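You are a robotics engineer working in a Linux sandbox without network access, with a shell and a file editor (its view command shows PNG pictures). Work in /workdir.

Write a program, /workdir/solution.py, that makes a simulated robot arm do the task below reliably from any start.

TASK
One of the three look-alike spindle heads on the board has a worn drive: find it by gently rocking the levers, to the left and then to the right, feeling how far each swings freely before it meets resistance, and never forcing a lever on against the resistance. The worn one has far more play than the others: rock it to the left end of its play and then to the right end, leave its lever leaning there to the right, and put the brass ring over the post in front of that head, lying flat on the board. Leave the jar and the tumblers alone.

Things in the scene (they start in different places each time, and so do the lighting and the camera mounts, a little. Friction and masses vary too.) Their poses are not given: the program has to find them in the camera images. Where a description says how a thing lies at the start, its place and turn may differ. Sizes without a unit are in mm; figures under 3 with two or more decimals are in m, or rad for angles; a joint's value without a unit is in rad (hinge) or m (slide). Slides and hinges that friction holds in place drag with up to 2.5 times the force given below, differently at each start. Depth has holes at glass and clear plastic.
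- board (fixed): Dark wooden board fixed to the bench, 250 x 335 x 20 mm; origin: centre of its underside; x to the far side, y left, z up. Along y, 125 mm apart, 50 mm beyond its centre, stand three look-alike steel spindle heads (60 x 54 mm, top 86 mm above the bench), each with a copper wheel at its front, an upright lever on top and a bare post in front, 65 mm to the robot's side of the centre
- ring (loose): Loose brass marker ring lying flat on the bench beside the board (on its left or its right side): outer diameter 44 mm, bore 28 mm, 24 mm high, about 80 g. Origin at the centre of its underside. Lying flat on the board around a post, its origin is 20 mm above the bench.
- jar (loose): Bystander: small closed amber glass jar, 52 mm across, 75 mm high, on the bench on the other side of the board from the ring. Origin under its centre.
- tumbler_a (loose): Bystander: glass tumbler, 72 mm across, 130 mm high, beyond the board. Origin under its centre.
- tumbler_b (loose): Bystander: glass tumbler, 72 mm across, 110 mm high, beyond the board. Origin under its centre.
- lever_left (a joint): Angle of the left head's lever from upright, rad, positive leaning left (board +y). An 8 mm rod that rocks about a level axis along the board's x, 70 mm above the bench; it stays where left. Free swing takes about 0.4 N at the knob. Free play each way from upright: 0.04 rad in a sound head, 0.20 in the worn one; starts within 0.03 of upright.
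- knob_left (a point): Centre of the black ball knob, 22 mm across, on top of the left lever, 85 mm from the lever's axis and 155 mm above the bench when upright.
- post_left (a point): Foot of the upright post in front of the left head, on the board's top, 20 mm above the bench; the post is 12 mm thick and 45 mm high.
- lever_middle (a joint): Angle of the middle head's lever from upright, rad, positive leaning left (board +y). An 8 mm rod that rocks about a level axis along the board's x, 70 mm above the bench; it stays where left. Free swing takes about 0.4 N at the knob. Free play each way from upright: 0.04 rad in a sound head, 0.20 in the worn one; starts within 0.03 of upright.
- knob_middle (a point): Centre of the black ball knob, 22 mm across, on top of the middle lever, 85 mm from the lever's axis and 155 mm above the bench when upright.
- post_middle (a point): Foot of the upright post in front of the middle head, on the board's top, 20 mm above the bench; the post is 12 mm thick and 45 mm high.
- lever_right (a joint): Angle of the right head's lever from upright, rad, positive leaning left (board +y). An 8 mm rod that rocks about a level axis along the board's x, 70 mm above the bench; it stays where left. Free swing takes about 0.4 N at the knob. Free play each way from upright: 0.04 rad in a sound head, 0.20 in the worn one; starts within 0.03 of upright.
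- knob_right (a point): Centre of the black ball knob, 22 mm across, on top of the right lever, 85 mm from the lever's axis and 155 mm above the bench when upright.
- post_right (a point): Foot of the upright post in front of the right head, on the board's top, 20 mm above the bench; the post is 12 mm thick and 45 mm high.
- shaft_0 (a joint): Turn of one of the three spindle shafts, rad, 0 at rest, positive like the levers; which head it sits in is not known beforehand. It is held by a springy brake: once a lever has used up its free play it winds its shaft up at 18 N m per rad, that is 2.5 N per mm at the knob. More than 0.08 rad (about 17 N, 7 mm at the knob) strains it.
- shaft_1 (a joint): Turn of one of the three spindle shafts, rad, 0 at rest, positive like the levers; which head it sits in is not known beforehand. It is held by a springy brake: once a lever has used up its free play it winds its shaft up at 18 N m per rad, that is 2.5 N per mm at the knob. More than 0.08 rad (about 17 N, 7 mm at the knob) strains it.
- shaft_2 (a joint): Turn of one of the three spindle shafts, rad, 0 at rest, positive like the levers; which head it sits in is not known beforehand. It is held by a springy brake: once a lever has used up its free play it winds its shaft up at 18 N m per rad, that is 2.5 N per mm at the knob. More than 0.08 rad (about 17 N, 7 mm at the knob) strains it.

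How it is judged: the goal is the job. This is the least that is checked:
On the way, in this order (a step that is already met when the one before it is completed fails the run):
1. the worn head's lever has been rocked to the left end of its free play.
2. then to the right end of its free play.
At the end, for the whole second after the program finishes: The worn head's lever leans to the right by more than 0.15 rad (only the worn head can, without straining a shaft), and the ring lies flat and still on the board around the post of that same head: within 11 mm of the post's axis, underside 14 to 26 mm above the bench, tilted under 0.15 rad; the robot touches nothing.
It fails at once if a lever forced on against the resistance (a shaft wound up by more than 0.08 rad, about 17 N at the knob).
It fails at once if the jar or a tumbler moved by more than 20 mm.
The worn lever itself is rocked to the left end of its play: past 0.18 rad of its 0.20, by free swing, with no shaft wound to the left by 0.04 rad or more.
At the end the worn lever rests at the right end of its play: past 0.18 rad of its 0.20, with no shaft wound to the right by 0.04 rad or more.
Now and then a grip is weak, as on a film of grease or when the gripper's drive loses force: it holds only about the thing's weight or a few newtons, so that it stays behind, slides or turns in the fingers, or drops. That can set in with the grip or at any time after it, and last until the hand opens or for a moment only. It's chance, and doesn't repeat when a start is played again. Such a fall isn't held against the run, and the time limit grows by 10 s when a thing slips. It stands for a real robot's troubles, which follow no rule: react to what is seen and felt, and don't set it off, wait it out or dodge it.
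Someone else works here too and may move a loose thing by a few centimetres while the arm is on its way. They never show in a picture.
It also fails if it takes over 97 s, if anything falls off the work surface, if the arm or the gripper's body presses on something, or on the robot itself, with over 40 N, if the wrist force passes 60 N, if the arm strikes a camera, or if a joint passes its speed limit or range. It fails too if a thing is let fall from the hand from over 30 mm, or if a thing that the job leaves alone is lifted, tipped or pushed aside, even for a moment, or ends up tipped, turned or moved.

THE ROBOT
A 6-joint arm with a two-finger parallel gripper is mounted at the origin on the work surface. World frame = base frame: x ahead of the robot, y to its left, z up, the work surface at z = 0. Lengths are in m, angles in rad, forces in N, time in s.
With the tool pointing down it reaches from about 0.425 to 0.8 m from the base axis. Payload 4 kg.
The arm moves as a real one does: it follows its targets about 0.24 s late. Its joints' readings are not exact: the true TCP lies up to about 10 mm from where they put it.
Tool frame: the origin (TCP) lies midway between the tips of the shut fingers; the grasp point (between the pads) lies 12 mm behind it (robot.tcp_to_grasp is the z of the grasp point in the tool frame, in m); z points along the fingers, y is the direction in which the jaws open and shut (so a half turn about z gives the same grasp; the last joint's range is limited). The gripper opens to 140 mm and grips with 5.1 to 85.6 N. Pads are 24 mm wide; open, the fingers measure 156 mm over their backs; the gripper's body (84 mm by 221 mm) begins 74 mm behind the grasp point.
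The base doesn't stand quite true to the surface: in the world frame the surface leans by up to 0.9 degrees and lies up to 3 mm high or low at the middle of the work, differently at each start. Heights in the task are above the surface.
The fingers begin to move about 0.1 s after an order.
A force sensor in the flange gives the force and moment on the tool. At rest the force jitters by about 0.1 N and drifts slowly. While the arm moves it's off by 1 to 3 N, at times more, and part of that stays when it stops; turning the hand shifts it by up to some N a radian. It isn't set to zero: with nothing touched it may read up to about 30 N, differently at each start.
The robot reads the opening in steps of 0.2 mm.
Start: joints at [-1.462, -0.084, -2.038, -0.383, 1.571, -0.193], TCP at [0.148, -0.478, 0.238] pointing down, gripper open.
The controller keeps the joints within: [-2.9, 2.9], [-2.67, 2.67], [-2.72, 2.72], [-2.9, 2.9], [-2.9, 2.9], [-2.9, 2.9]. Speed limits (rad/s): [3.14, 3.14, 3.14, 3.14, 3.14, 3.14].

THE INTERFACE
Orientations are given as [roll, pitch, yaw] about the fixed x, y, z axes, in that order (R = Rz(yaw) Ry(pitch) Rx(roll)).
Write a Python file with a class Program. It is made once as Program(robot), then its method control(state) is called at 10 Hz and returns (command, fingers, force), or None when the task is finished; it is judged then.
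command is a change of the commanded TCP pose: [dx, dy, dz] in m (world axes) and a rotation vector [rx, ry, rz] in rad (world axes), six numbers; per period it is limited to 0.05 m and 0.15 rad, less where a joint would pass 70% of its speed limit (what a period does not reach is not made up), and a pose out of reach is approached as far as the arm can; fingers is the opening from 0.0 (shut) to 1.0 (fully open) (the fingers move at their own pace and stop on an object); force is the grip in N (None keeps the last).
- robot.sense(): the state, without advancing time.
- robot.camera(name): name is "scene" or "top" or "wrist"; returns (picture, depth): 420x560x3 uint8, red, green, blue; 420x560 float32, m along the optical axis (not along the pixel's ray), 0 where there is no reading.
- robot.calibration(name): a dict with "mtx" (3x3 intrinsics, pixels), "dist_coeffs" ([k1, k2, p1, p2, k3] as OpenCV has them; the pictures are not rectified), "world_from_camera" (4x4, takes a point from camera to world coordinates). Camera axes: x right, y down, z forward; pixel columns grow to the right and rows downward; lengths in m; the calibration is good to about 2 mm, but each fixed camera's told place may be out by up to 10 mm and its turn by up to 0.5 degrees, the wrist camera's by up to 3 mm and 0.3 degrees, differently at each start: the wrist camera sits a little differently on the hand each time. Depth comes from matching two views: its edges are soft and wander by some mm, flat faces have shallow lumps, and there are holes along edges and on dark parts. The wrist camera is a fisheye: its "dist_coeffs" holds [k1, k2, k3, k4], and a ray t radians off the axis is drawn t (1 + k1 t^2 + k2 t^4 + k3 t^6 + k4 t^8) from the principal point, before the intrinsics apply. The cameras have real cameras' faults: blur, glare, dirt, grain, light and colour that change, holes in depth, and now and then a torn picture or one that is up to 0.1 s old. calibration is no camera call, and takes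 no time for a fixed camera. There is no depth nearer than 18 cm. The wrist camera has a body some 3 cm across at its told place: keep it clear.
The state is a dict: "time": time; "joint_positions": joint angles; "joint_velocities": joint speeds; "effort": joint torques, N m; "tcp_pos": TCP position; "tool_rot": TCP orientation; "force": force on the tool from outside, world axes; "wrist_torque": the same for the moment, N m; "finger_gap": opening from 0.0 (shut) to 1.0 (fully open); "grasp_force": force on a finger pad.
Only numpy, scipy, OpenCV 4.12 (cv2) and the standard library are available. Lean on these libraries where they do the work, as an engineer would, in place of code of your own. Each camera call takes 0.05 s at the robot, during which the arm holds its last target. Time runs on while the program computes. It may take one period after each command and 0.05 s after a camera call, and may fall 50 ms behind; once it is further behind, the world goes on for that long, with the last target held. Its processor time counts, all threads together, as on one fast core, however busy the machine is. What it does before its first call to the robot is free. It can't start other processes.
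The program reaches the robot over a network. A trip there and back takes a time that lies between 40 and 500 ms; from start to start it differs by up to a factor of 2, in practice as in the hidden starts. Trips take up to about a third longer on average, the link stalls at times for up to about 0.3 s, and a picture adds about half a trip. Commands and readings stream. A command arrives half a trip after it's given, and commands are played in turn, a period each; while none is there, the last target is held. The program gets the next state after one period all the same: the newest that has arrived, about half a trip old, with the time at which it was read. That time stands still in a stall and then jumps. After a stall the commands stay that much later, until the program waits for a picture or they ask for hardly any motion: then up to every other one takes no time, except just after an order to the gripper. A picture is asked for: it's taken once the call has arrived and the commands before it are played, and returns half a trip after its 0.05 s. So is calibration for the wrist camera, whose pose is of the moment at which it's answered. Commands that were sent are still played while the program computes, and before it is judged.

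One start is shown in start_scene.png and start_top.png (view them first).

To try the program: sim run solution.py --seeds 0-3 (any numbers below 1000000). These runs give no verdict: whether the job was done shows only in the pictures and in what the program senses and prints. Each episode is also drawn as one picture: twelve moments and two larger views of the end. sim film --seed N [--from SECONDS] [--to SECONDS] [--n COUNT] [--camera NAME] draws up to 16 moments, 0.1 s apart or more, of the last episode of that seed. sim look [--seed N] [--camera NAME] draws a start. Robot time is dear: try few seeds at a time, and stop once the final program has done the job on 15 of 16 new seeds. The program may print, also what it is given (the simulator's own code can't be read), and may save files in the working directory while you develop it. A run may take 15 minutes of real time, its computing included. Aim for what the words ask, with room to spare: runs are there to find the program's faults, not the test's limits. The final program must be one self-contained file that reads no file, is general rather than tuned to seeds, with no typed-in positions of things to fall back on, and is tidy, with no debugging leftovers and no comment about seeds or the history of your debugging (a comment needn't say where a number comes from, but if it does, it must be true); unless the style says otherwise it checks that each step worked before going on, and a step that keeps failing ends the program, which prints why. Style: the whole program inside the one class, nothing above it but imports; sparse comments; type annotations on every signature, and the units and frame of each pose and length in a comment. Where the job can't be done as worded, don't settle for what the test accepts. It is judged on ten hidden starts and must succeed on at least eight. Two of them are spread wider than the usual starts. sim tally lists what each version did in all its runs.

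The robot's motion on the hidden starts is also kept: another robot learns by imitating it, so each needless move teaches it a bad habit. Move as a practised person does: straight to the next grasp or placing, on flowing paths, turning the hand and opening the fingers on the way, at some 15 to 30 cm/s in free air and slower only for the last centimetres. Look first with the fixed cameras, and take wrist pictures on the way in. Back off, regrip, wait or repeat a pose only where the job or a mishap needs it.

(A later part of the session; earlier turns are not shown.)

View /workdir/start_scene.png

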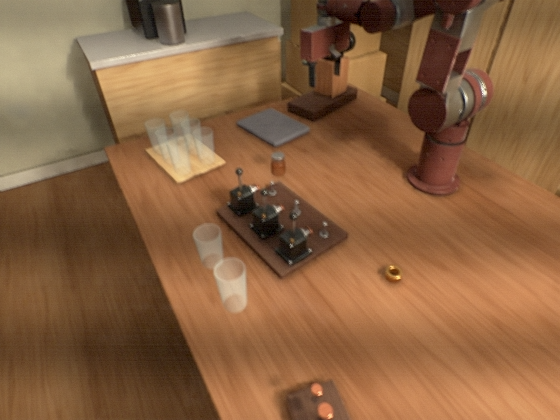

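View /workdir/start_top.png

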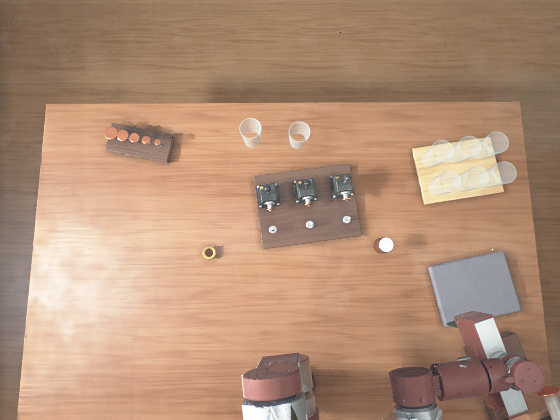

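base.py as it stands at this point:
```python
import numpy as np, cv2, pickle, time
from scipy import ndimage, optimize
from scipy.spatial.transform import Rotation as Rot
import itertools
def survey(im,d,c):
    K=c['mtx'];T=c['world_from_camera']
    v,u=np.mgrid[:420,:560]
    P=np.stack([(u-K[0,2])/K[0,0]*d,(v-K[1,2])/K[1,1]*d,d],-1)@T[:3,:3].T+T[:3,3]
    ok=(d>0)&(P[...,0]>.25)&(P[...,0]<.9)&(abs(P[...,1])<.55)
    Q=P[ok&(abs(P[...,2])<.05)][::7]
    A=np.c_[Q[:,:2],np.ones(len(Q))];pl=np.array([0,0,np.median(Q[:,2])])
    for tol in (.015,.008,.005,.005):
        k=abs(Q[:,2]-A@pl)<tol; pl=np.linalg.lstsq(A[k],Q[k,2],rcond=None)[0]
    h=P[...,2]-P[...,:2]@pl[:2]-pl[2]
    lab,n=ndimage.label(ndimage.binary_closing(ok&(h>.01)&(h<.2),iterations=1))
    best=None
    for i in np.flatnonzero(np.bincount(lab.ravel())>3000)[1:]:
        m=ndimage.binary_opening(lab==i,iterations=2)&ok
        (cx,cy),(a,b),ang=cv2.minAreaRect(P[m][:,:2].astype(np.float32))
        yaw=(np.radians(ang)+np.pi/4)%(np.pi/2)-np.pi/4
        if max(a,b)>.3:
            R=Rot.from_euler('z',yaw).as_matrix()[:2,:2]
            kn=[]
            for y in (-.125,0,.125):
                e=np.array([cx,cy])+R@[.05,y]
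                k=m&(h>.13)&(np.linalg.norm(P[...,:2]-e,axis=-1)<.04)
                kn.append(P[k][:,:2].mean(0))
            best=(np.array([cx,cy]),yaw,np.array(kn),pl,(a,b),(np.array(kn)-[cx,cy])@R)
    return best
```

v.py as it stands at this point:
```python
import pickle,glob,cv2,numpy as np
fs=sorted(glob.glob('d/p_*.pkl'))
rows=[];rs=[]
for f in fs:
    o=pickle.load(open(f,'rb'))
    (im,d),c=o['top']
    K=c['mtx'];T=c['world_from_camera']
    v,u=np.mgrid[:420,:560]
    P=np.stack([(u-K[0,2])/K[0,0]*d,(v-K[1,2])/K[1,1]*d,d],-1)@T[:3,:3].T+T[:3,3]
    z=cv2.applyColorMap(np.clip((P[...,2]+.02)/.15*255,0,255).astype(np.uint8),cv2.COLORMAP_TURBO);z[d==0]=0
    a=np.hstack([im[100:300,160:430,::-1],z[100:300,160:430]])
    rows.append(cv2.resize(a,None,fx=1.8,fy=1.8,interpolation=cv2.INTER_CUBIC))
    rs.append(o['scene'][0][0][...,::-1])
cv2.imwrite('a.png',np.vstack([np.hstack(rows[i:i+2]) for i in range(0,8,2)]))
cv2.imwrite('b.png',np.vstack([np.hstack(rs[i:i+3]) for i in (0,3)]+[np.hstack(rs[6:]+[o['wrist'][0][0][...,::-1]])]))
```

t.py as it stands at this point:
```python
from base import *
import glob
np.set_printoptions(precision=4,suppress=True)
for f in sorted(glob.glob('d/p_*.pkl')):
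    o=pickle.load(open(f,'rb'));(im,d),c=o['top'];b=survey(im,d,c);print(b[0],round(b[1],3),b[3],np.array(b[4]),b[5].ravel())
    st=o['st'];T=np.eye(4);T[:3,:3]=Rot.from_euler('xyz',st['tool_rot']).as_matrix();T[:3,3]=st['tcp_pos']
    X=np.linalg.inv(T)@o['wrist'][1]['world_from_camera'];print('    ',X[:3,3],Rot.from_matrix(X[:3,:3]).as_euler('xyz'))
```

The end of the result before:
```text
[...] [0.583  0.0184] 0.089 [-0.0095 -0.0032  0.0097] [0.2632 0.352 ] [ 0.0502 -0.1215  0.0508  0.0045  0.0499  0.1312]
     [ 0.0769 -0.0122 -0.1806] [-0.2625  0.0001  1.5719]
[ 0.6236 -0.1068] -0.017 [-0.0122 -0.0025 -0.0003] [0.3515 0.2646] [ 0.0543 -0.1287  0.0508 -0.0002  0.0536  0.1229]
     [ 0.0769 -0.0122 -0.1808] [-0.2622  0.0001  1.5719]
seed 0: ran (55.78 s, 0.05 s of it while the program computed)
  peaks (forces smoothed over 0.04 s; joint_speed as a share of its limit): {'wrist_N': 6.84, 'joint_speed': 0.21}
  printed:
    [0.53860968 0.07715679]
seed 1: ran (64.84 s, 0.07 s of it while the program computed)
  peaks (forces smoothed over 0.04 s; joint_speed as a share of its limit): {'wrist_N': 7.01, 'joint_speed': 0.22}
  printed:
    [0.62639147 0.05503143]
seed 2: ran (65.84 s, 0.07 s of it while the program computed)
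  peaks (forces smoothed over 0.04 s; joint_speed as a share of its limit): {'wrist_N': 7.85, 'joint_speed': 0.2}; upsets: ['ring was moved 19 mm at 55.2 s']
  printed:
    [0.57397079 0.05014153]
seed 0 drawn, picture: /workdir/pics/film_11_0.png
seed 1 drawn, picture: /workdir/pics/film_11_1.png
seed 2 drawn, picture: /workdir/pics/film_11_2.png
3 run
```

```bash
cd /workdir; cat > plot.py <<'E'
import numpy as np,cv2
def plot(x,ys,W=1800,H=260,title=''):
    im=np.full((H,W,3),255,np.uint8);lo=min(np.min(y) for y in ys);hi=max(np.max(y) for y in ys)+1e-9
    X=lambda x:(50+(x-x0)/(x1-x0)*(W-60));Y=lambda y:H-20-(y-lo)/(hi-lo)*(H-35)
    x0,x1=np.min(x),np.max(x)
    def ticks(a,b,n):
        s=min([k*10.**e for e in range(-4,4) for k in(1,2,5)],key=lambda s:abs(np.log((b-a)/s/n)));return np.arange(np.ceil(a/s),b/s)*s
    for t in ticks(lo,hi,8):cv2.line(im,(50,int(Y(t))),(W,int(Y(t))),(225,)*3);cv2.putText(im,'%g'%round(t,4),(2,int(Y(t))+4),0,.4,0)
    for t in ticks(x0,x1,25):cv2.line(im,(int(X(t)),0),(int(X(t)),H-20),(225,)*3);cv2.putText(im,'%g'%round(t,4),(int(X(t))-8,H-5),0,.4,0)
    for y,c in zip(ys,[(0,0,220),(0,150,0),(220,0,0),(0,0,0),(200,0,200)]):cv2.polylines(im,[np.c_[X(x),Y(np.array(y))].astype(np.int32)],False,c,1,cv2.LINE_AA)
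    cv2.putText(im,title,(60,14),0,.5,0);return im
E
cat > v.py <<'E'
from base import *;from plot import plot
import glob
ims=[];rows=[]
for f in sorted(glob.glob('d/q_*')):
    log,pics,b=pickle.load(open(f,'rb'));B=Rot.from_euler('z',b[1]).as_matrix()
    t=np.array([l[0]['time'] for l in log]);p=np.array([l[0]['tcp_pos'] for l in log])@B*1e3;c=np.array([l[1] for l in log])@B*1e3;F=np.array([l[0]['force'] for l in log])@B
    k=np.flatnonzero([l[2]!='' for l in log]);k=np.arange(k[0]-25,k[-1]);o=c[k[25]]
    ims+=[plot(t[k],[p[k,1]-o[1],c[k,1]-o[1],(p-c)[k,0],np.clip((p-c)[k,2],-10,10)],title=f+' y, ycmd, ex, ez'),plot(t[k],list((F[k]-F[k[25]]).T),title='F')]
    rows.append(np.hstack([pics[i][0][0][...,::-1] for i in(0,2,5)]))
    rows.append(np.hstack([cv2.applyColorMap(np.clip((pics[i][0][1]-.15)/.35*255,0,255).astype(np.uint8),cv2.COLORMAP_TURBO) for i in(0,2,5)]))
cv2.imwrite('a.png',np.vstack(ims));cv2.imwrite('b.png',np.vstack(rows[:4]))
E
python3 v.py
```

View /workdir/a.png

View /workdir/b.png

View /workdir/pics/film_11_0.png

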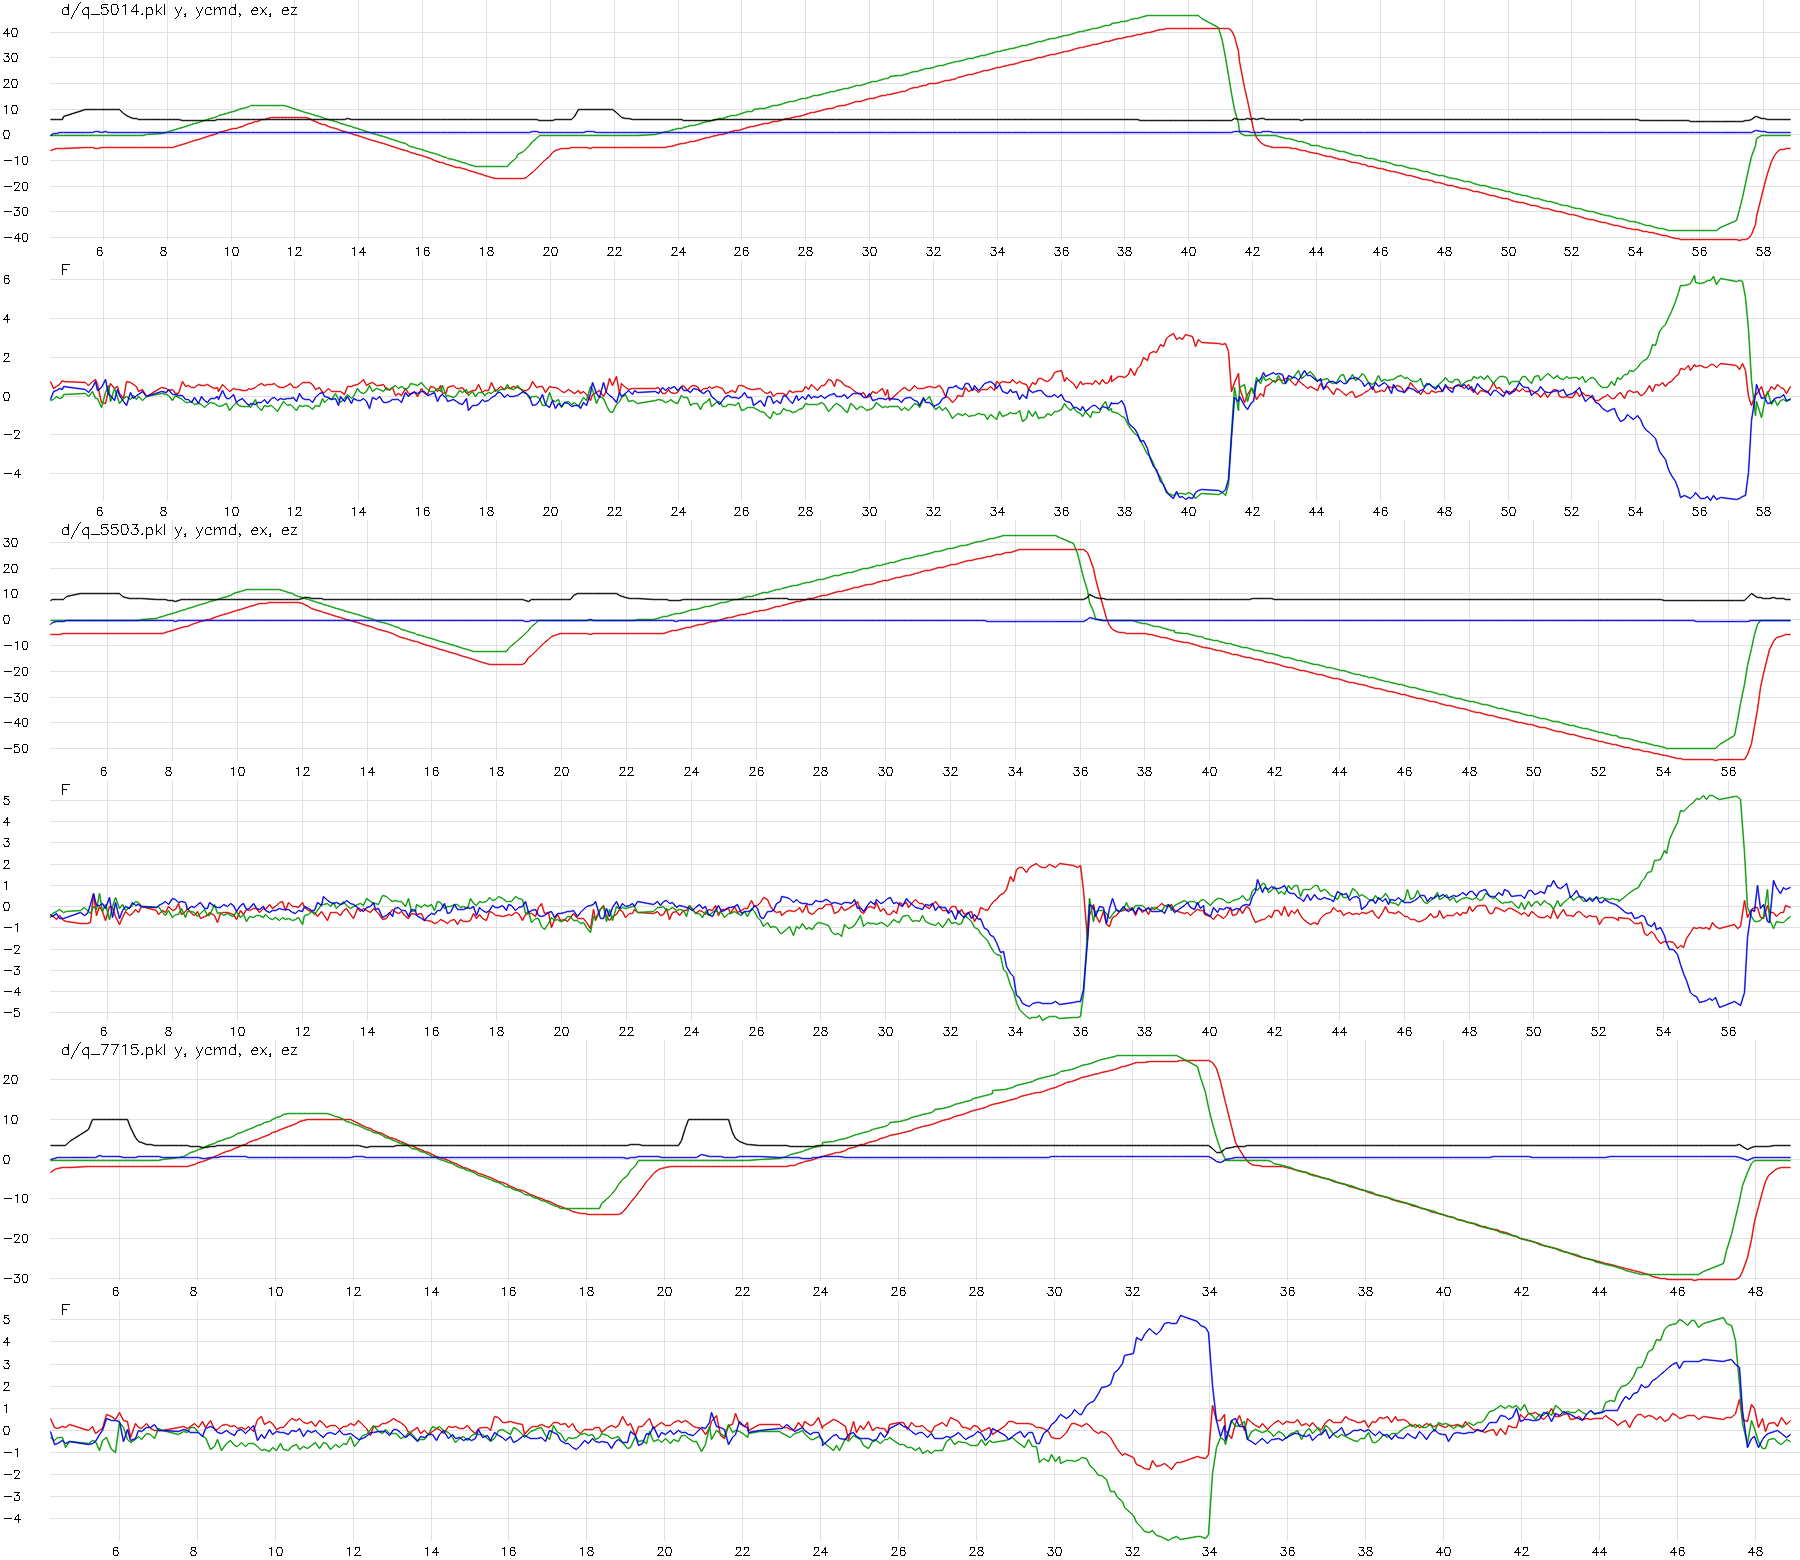

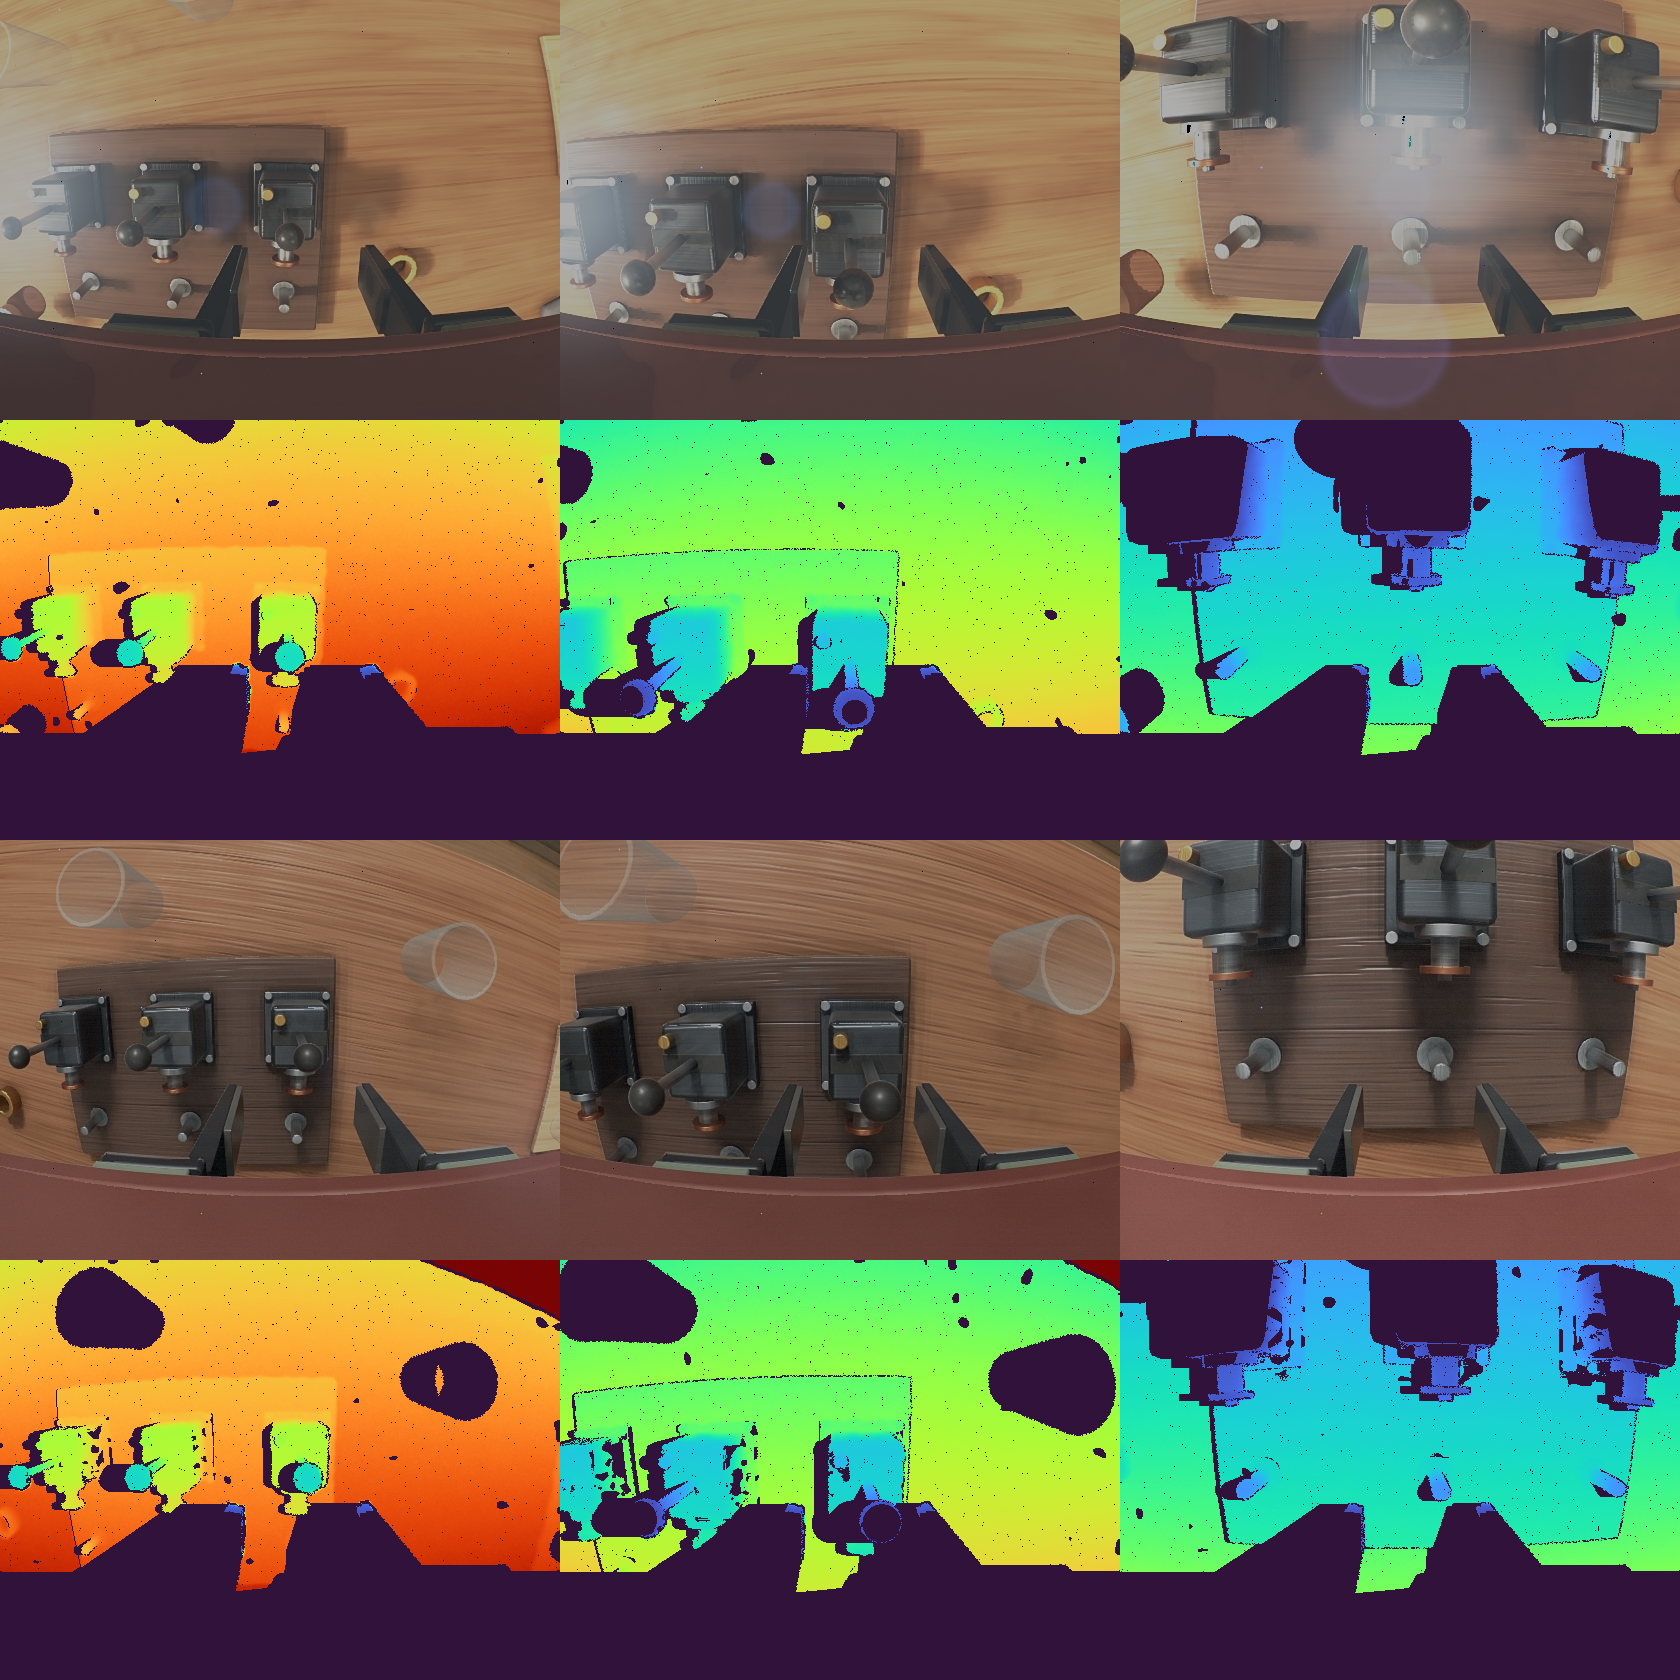

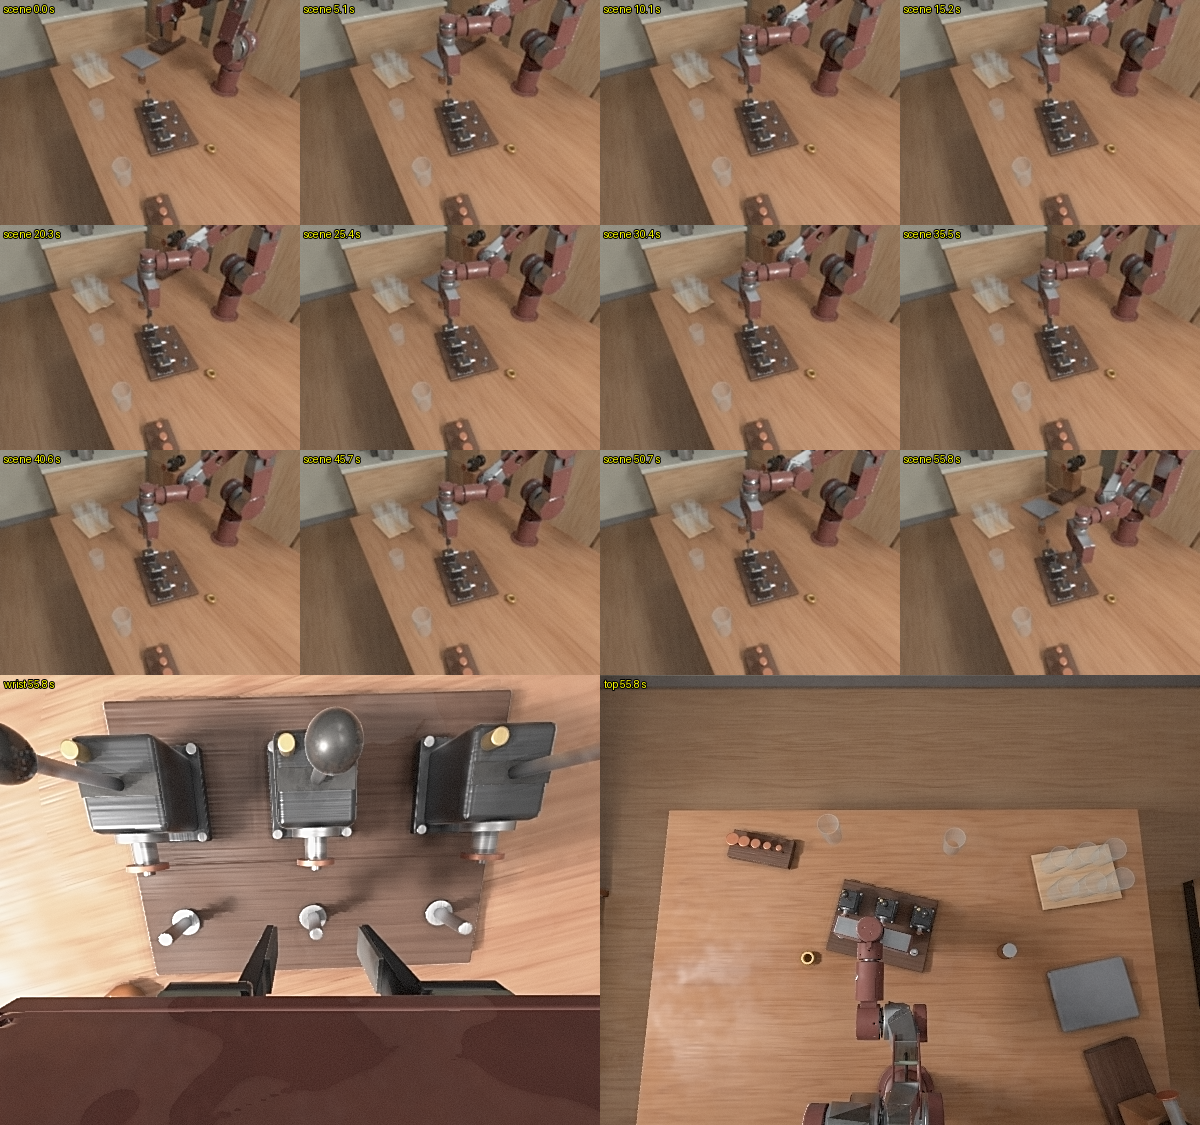

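```bash
cd /workdir; cat > t.py <<'E'
from base import *
import glob
np.set_printoptions(precision=1,suppress=True,linewidth=170)
out=[]
for f in sorted(glob.glob('d/q_*')):
    log,pics,b=pickle.load(open(f,'rb'));B=Rot.from_euler('z',b[1]).as_matrix();print(f)
    print([(round(l[0]['time'],2),round(l[0]['tcp_pos'][2]*1e3,1)) for l in log[:8]]); print((log[-1][0]['tcp_pos']-log[-1][1]+log[0][1])*1e3)
    for i in (0,1,5):
        (im,d),c,st=pics[i];v,u=np.mgrid[:420,:560]
        r=cv2.fisheye.undistortPoints(np.stack([u,v],-1).reshape(-1,1,2).astype(float),c['mtx'],c['dist_coeffs']).reshape(420,560,2)
        T=c['world_from_camera'];P=np.dstack([r*d[...,None],d])@T[:3,:3].T+T[:3,3]
        Rt=Rot.from_euler('xyz',st['tool_rot']).as_matrix();Pt=(P-st['tcp_pos'])@Rt;ok=d>0
        Q=(P-np.r_[b[0],0])@B
        k=ok&(abs(Q[...,0])<.11)&(abs(Q[...,1])<.155)&(Q[...,2]<.04);q=Q[k];A=np.c_[q[:,:2],np.ones(len(q))];pl=np.array([0,0,np.median(q[:,2])])
        for tol in (.008,.004,.002):
            k=abs(q[:,2]-A@pl)<tol; pl=np.linalg.lstsq(A[k],q[k,2],rcond=None)[0]
        h=Q[...,2]-Q[...,:2]@pl[:2]-pl[2]+.02
        print(' pic',i,'plane',pl*1e3,np.std((q[:,2]-A@pl)[k])*1e3)
        for sg in(1,-1):
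            k=ok&(abs(Pt[...,0])<.03)&(abs(Pt[...,1]-sg*.034)<.012)&(abs(Pt[...,2])<.015);print('   tip',k.sum(),np.percentile(Pt[k],[3,50,97],axis=0).T.ravel()*1e3)
        for y in(-.125,0,.125):
            k=ok&(np.hypot(Q[...,0]-.05,Q[...,1]-y)<.035)&(h>.148)&(h<.175);s='   '
            if k.sum()>30 and i==0:
                q=Q[k];o=optimize.least_squares(lambda c:np.linalg.norm(q-c,axis=1)-.011,q.mean(0)-[0,0,.007],loss='soft_l1',f_scale=.001);s+='knob %s %d mean %s rms %.1f'%(o.x*1e3,k.sum(),q.mean(0)*1e3,o.fun.std()*1e3)
            k=ok&(np.hypot(Q[...,0]+.065,Q[...,1]-y)<.03)&(h>.055)&(h<.072)
            if k.sum()>5:s+=' post %s %d'%(np.median(Q[k],0)*1e3,k.sum())
            k=ok&(np.hypot(Q[...,0]+.065,Q[...,1]-y)<.03)&(h>.03)&(h<.055)
            if k.sum()>5:s+=' low %s %d'%(np.median(Q[k],0)*1e3,k.sum())
            print(s)
        if i!=1:
            M=np.zeros((600,900),np.float32);ii=((.15-Q[ok][:,0])*2000).astype(int);jj=((.2-Q[ok][:,1])*2000).astype(int);k=(ii>=0)&(ii<600)&(jj>=0)&(jj<900);np.maximum.at(M,(ii[k],jj[k]),h[ok][k]+.01)
            out.append(cv2.applyColorMap(np.clip(cv2.dilate(M,np.ones((2,2)))/.12*255,0,255).astype(np.uint8),cv2.COLORMAP_TURBO))
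    p=(np.array([l[0]['tcp_pos'] for l in log if l[2]=='rock'])-np.r_[b[0],0])@B;print(' touch mid',(p[:,1].max()+p[:,1].min())*500)
cv2.imwrite('a.png',np.vstack([np.hstack(out[i:i+2]) for i in(0,2,4)]))
E
python3 t.py
```

View /workdir/a.png

```text
d/q_5014.pkl
[(0.0, np.float64(232.6)), (0.41, np.float64(232.6)), (0.51, np.float64(232.6)), (0.62, np.float64(232.6)), (0.72, np.float64(232.6)), (0.8, np.float64(232.6)), (0.92, np.float64(232.6)), (1.02, np.float64(232.6))]
[ 148.2 -477.6  238.6]
 pic 0 plane [14.3  5.5 24. ] 0.8137158004816551
   tip 129 [  3.7   8.    9.1  30.3  33.3  41.1 -11.2  -6.9  10. ]
   tip 122 [-11.1   8.    9.2 -36.9 -33.2 -29.4 -11.2  -6.2   9.9]
   knob [  34.6 -130.8  159.1] 620 mean [  37.  -130.6  166.4] rms 1.1 post [ -76.6 -128.    65.3] 97 low [ -74.6 -129.3   44.3] 104
   knob [ 36.8  -6.3 159.9] 538 mean [ 39.1  -9.5 166.6] rms 0.6
   knob [ 38.1 119.9 161. ] 361 mean [ 40.7 114.9 166.1] rms 0.8 post [-72.5 119.9  65.7] 75 low [-71.5 118.5  45.4] 107
 pic 1 plane [14.1  5.2 24. ] 0.7885981369365735
   tip 117 [  4.2   7.8   8.8  30.4  33.3  40.  -11.2  -6.2   9. ]
   tip 151 [-12.3   7.9   9.  -37.  -32.1 -28.9 -11.3  -6.9   4.3]
    post [ -74.9 -128.4   65.9] 107 low [ -73.5 -128.7   43.5] 144
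   
    post [-71.7 118.   62.9] 45 low [-71.8 118.2  45.6] 137
 pic 5 plane [15.2  8.  25.3] 0.7038986999509205
   tip 129 [  4.2   7.8   8.9  30.4  33.7  40.4 -11.1  -6.4   8.1]
   tip 111 [-19.8   7.    8.6 -36.3 -31.1 -29.4 -10.7  -3.2  12.8]
    post [ -77.  -124.5   66.5] 266 low [ -75.5 -122.2   46.3] 297
    post [-74.4  -1.8  68.4] 313 low [-71.4  -1.5  48.2] 217
    post [-72.6 120.8  69.5] 287 low [-71.1 119.4  48. ] 279
 touch mid -130.7694539465715
d/q_5503.pkl
[(0.0, np.float64(230.5)), (0.32, np.float64(230.4)), (0.41, np.float64(230.3)), (0.5, np.float64(230.4)), (0.62, np.float64(230.3)), (0.71, np.float64(230.4)), (0.82, np.float64(230.4)), (0.93, np.float64(230.3))]
[ 148.2 -477.6  238.6]
 pic 0 plane [-1.6 -3.3 25.8] 0.8122945029740543
   tip 110 [  6.4   9.3  10.3  27.8  31.1  36.6 -10.9  -7.1   4.1]
   tip 133 [-11.9   9.4  10.3 -39.7 -34.9 -32.  -11.3  -6.9  10.4]
   knob [  55.5 -142.8  161.3] 617 mean [  57.4 -142.1  168.5] rms 0.7
   knob [ 55.6 -13.5 161.1] 544 mean [ 57.7 -16.  168. ] rms 0.7
   knob [ 55.4 109.7 160.6] 362 mean [ 57.5 105.6 166.7] rms 0.9 post [-57.9 107.   68.9] 80 low [-57.3 106.5  47.7] 111
 pic 1 plane [-1.  -2.9 25.8] 0.7750649087776655
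   tip 121 [  5.9   9.5  10.4  27.7  31.   37.  -11.2  -7.2   2.7]
   tip 122 [-12.1   9.3  10.1 -39.7 -34.7 -32.  -11.   -7.4   7.4]
    post [ -54.7 -137.    63.4] 9 low [ -56.  -136.4   54.1] 24
   
    post [-58.  107.7  68.3] 91 low [-56.  105.6  48.5] 153
 pic 5 plane [-0.2 -1.6 26.6] 0.6969581996428057
   tip 125 [  6.4   9.3  10.1  27.6  31.3  37.5 -10.7  -6.5   5.6]
   tip 162 [-15.6   9.5  10.4 -39.5 -34.2 -31.8 -12.8  -7.5   7.8]
    post [ -57.4 -136.5   70. ] 261 low [ -56.  -135.2   50.5] 291
    post [-56.6 -13.9  71. ] 304 low [-53.7 -14.   49.6] 182
    post [-56.7 108.2  70.1] 312 low [-54.9 105.7  49.3] 262
 touch mid -142.70277717738543
d/q_7715.pkl
[(0.0, np.float64(235.1)), (0.27, np.float64(235.1)), (0.41, np.float64(235.1)), (0.53, np.float64(235.1)), (0.6, np.float64(235.1)), (0.72, np.float64(235.1)), (0.81, np.float64(235.1)), (0.92, np.float64(235.1))]
[ 148.2 -477.6  238.7]
 pic 0 plane [10.  11.8 31.7] 0.816326383858824
   tip 123 [  5.3   9.2  10.1  30.4  33.7  40.3 -12.2  -8.1   7.9]
   tip 108 [ -3.3   9.1  10.  -36.6 -32.5 -29.1 -12.1  -7.6   7.6]
   knob [  48.2 -128.1  165. ] 644 mean [  50.5 -127.3  172.4] rms 0.6 post [ -62.1 -130.    73.5] 95 low [ -60.  -128.5   50.7] 90
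   knob [ 44.5  -3.9 166.6] 573 mean [ 46.7  -7.  173.4] rms 0.7
   knob [ 40.3 122.4 167.9] 367 mean [ 42.4 117.2 173.4] rms 1.0 post [-69.4 116.2  71.9] 36 low [-70.1 116.2  54.5] 120
 pic 1 plane [ 9.8 11.8 31.4] 0.7742517669728185
   tip 127 [  6.5   9.1  10.3  30.5  33.8  39.7 -12.2  -7.8   2.5]
   tip 108 [-14.7   9.1  10.1 -36.5 -32.2 -29.4 -11.6  -8.   10.9]
    post [ -62.3 -126.6   70.9] 33 low [ -60.9 -129.1   51.4] 125
   
    post [-68.6 117.8  69.2] 19 low [-69.2 114.7  54.8] 132
 pic 5 plane [ 9.5 15.4 31. ] 0.6924191460371865
   tip 128 [  6.1   9.5  10.8  30.2  33.7  40.7 -12.3  -8.9   6.1]
   tip 136 [-14.    8.9  10.  -36.6 -31.9 -29.2 -11.7  -6.7  10.5]
    post [ -64.4 -125.4   71.5] 274 low [ -62.9 -123.2   52. ] 323
    post [-67.5  -3.2  74.4] 329 low [-64.2  -2.4  54.3] 234
    post [-71.2 118.5  75.7] 278 low [-69.7 117.1  56. ] 300
 touch mid -127.63779497406144
```

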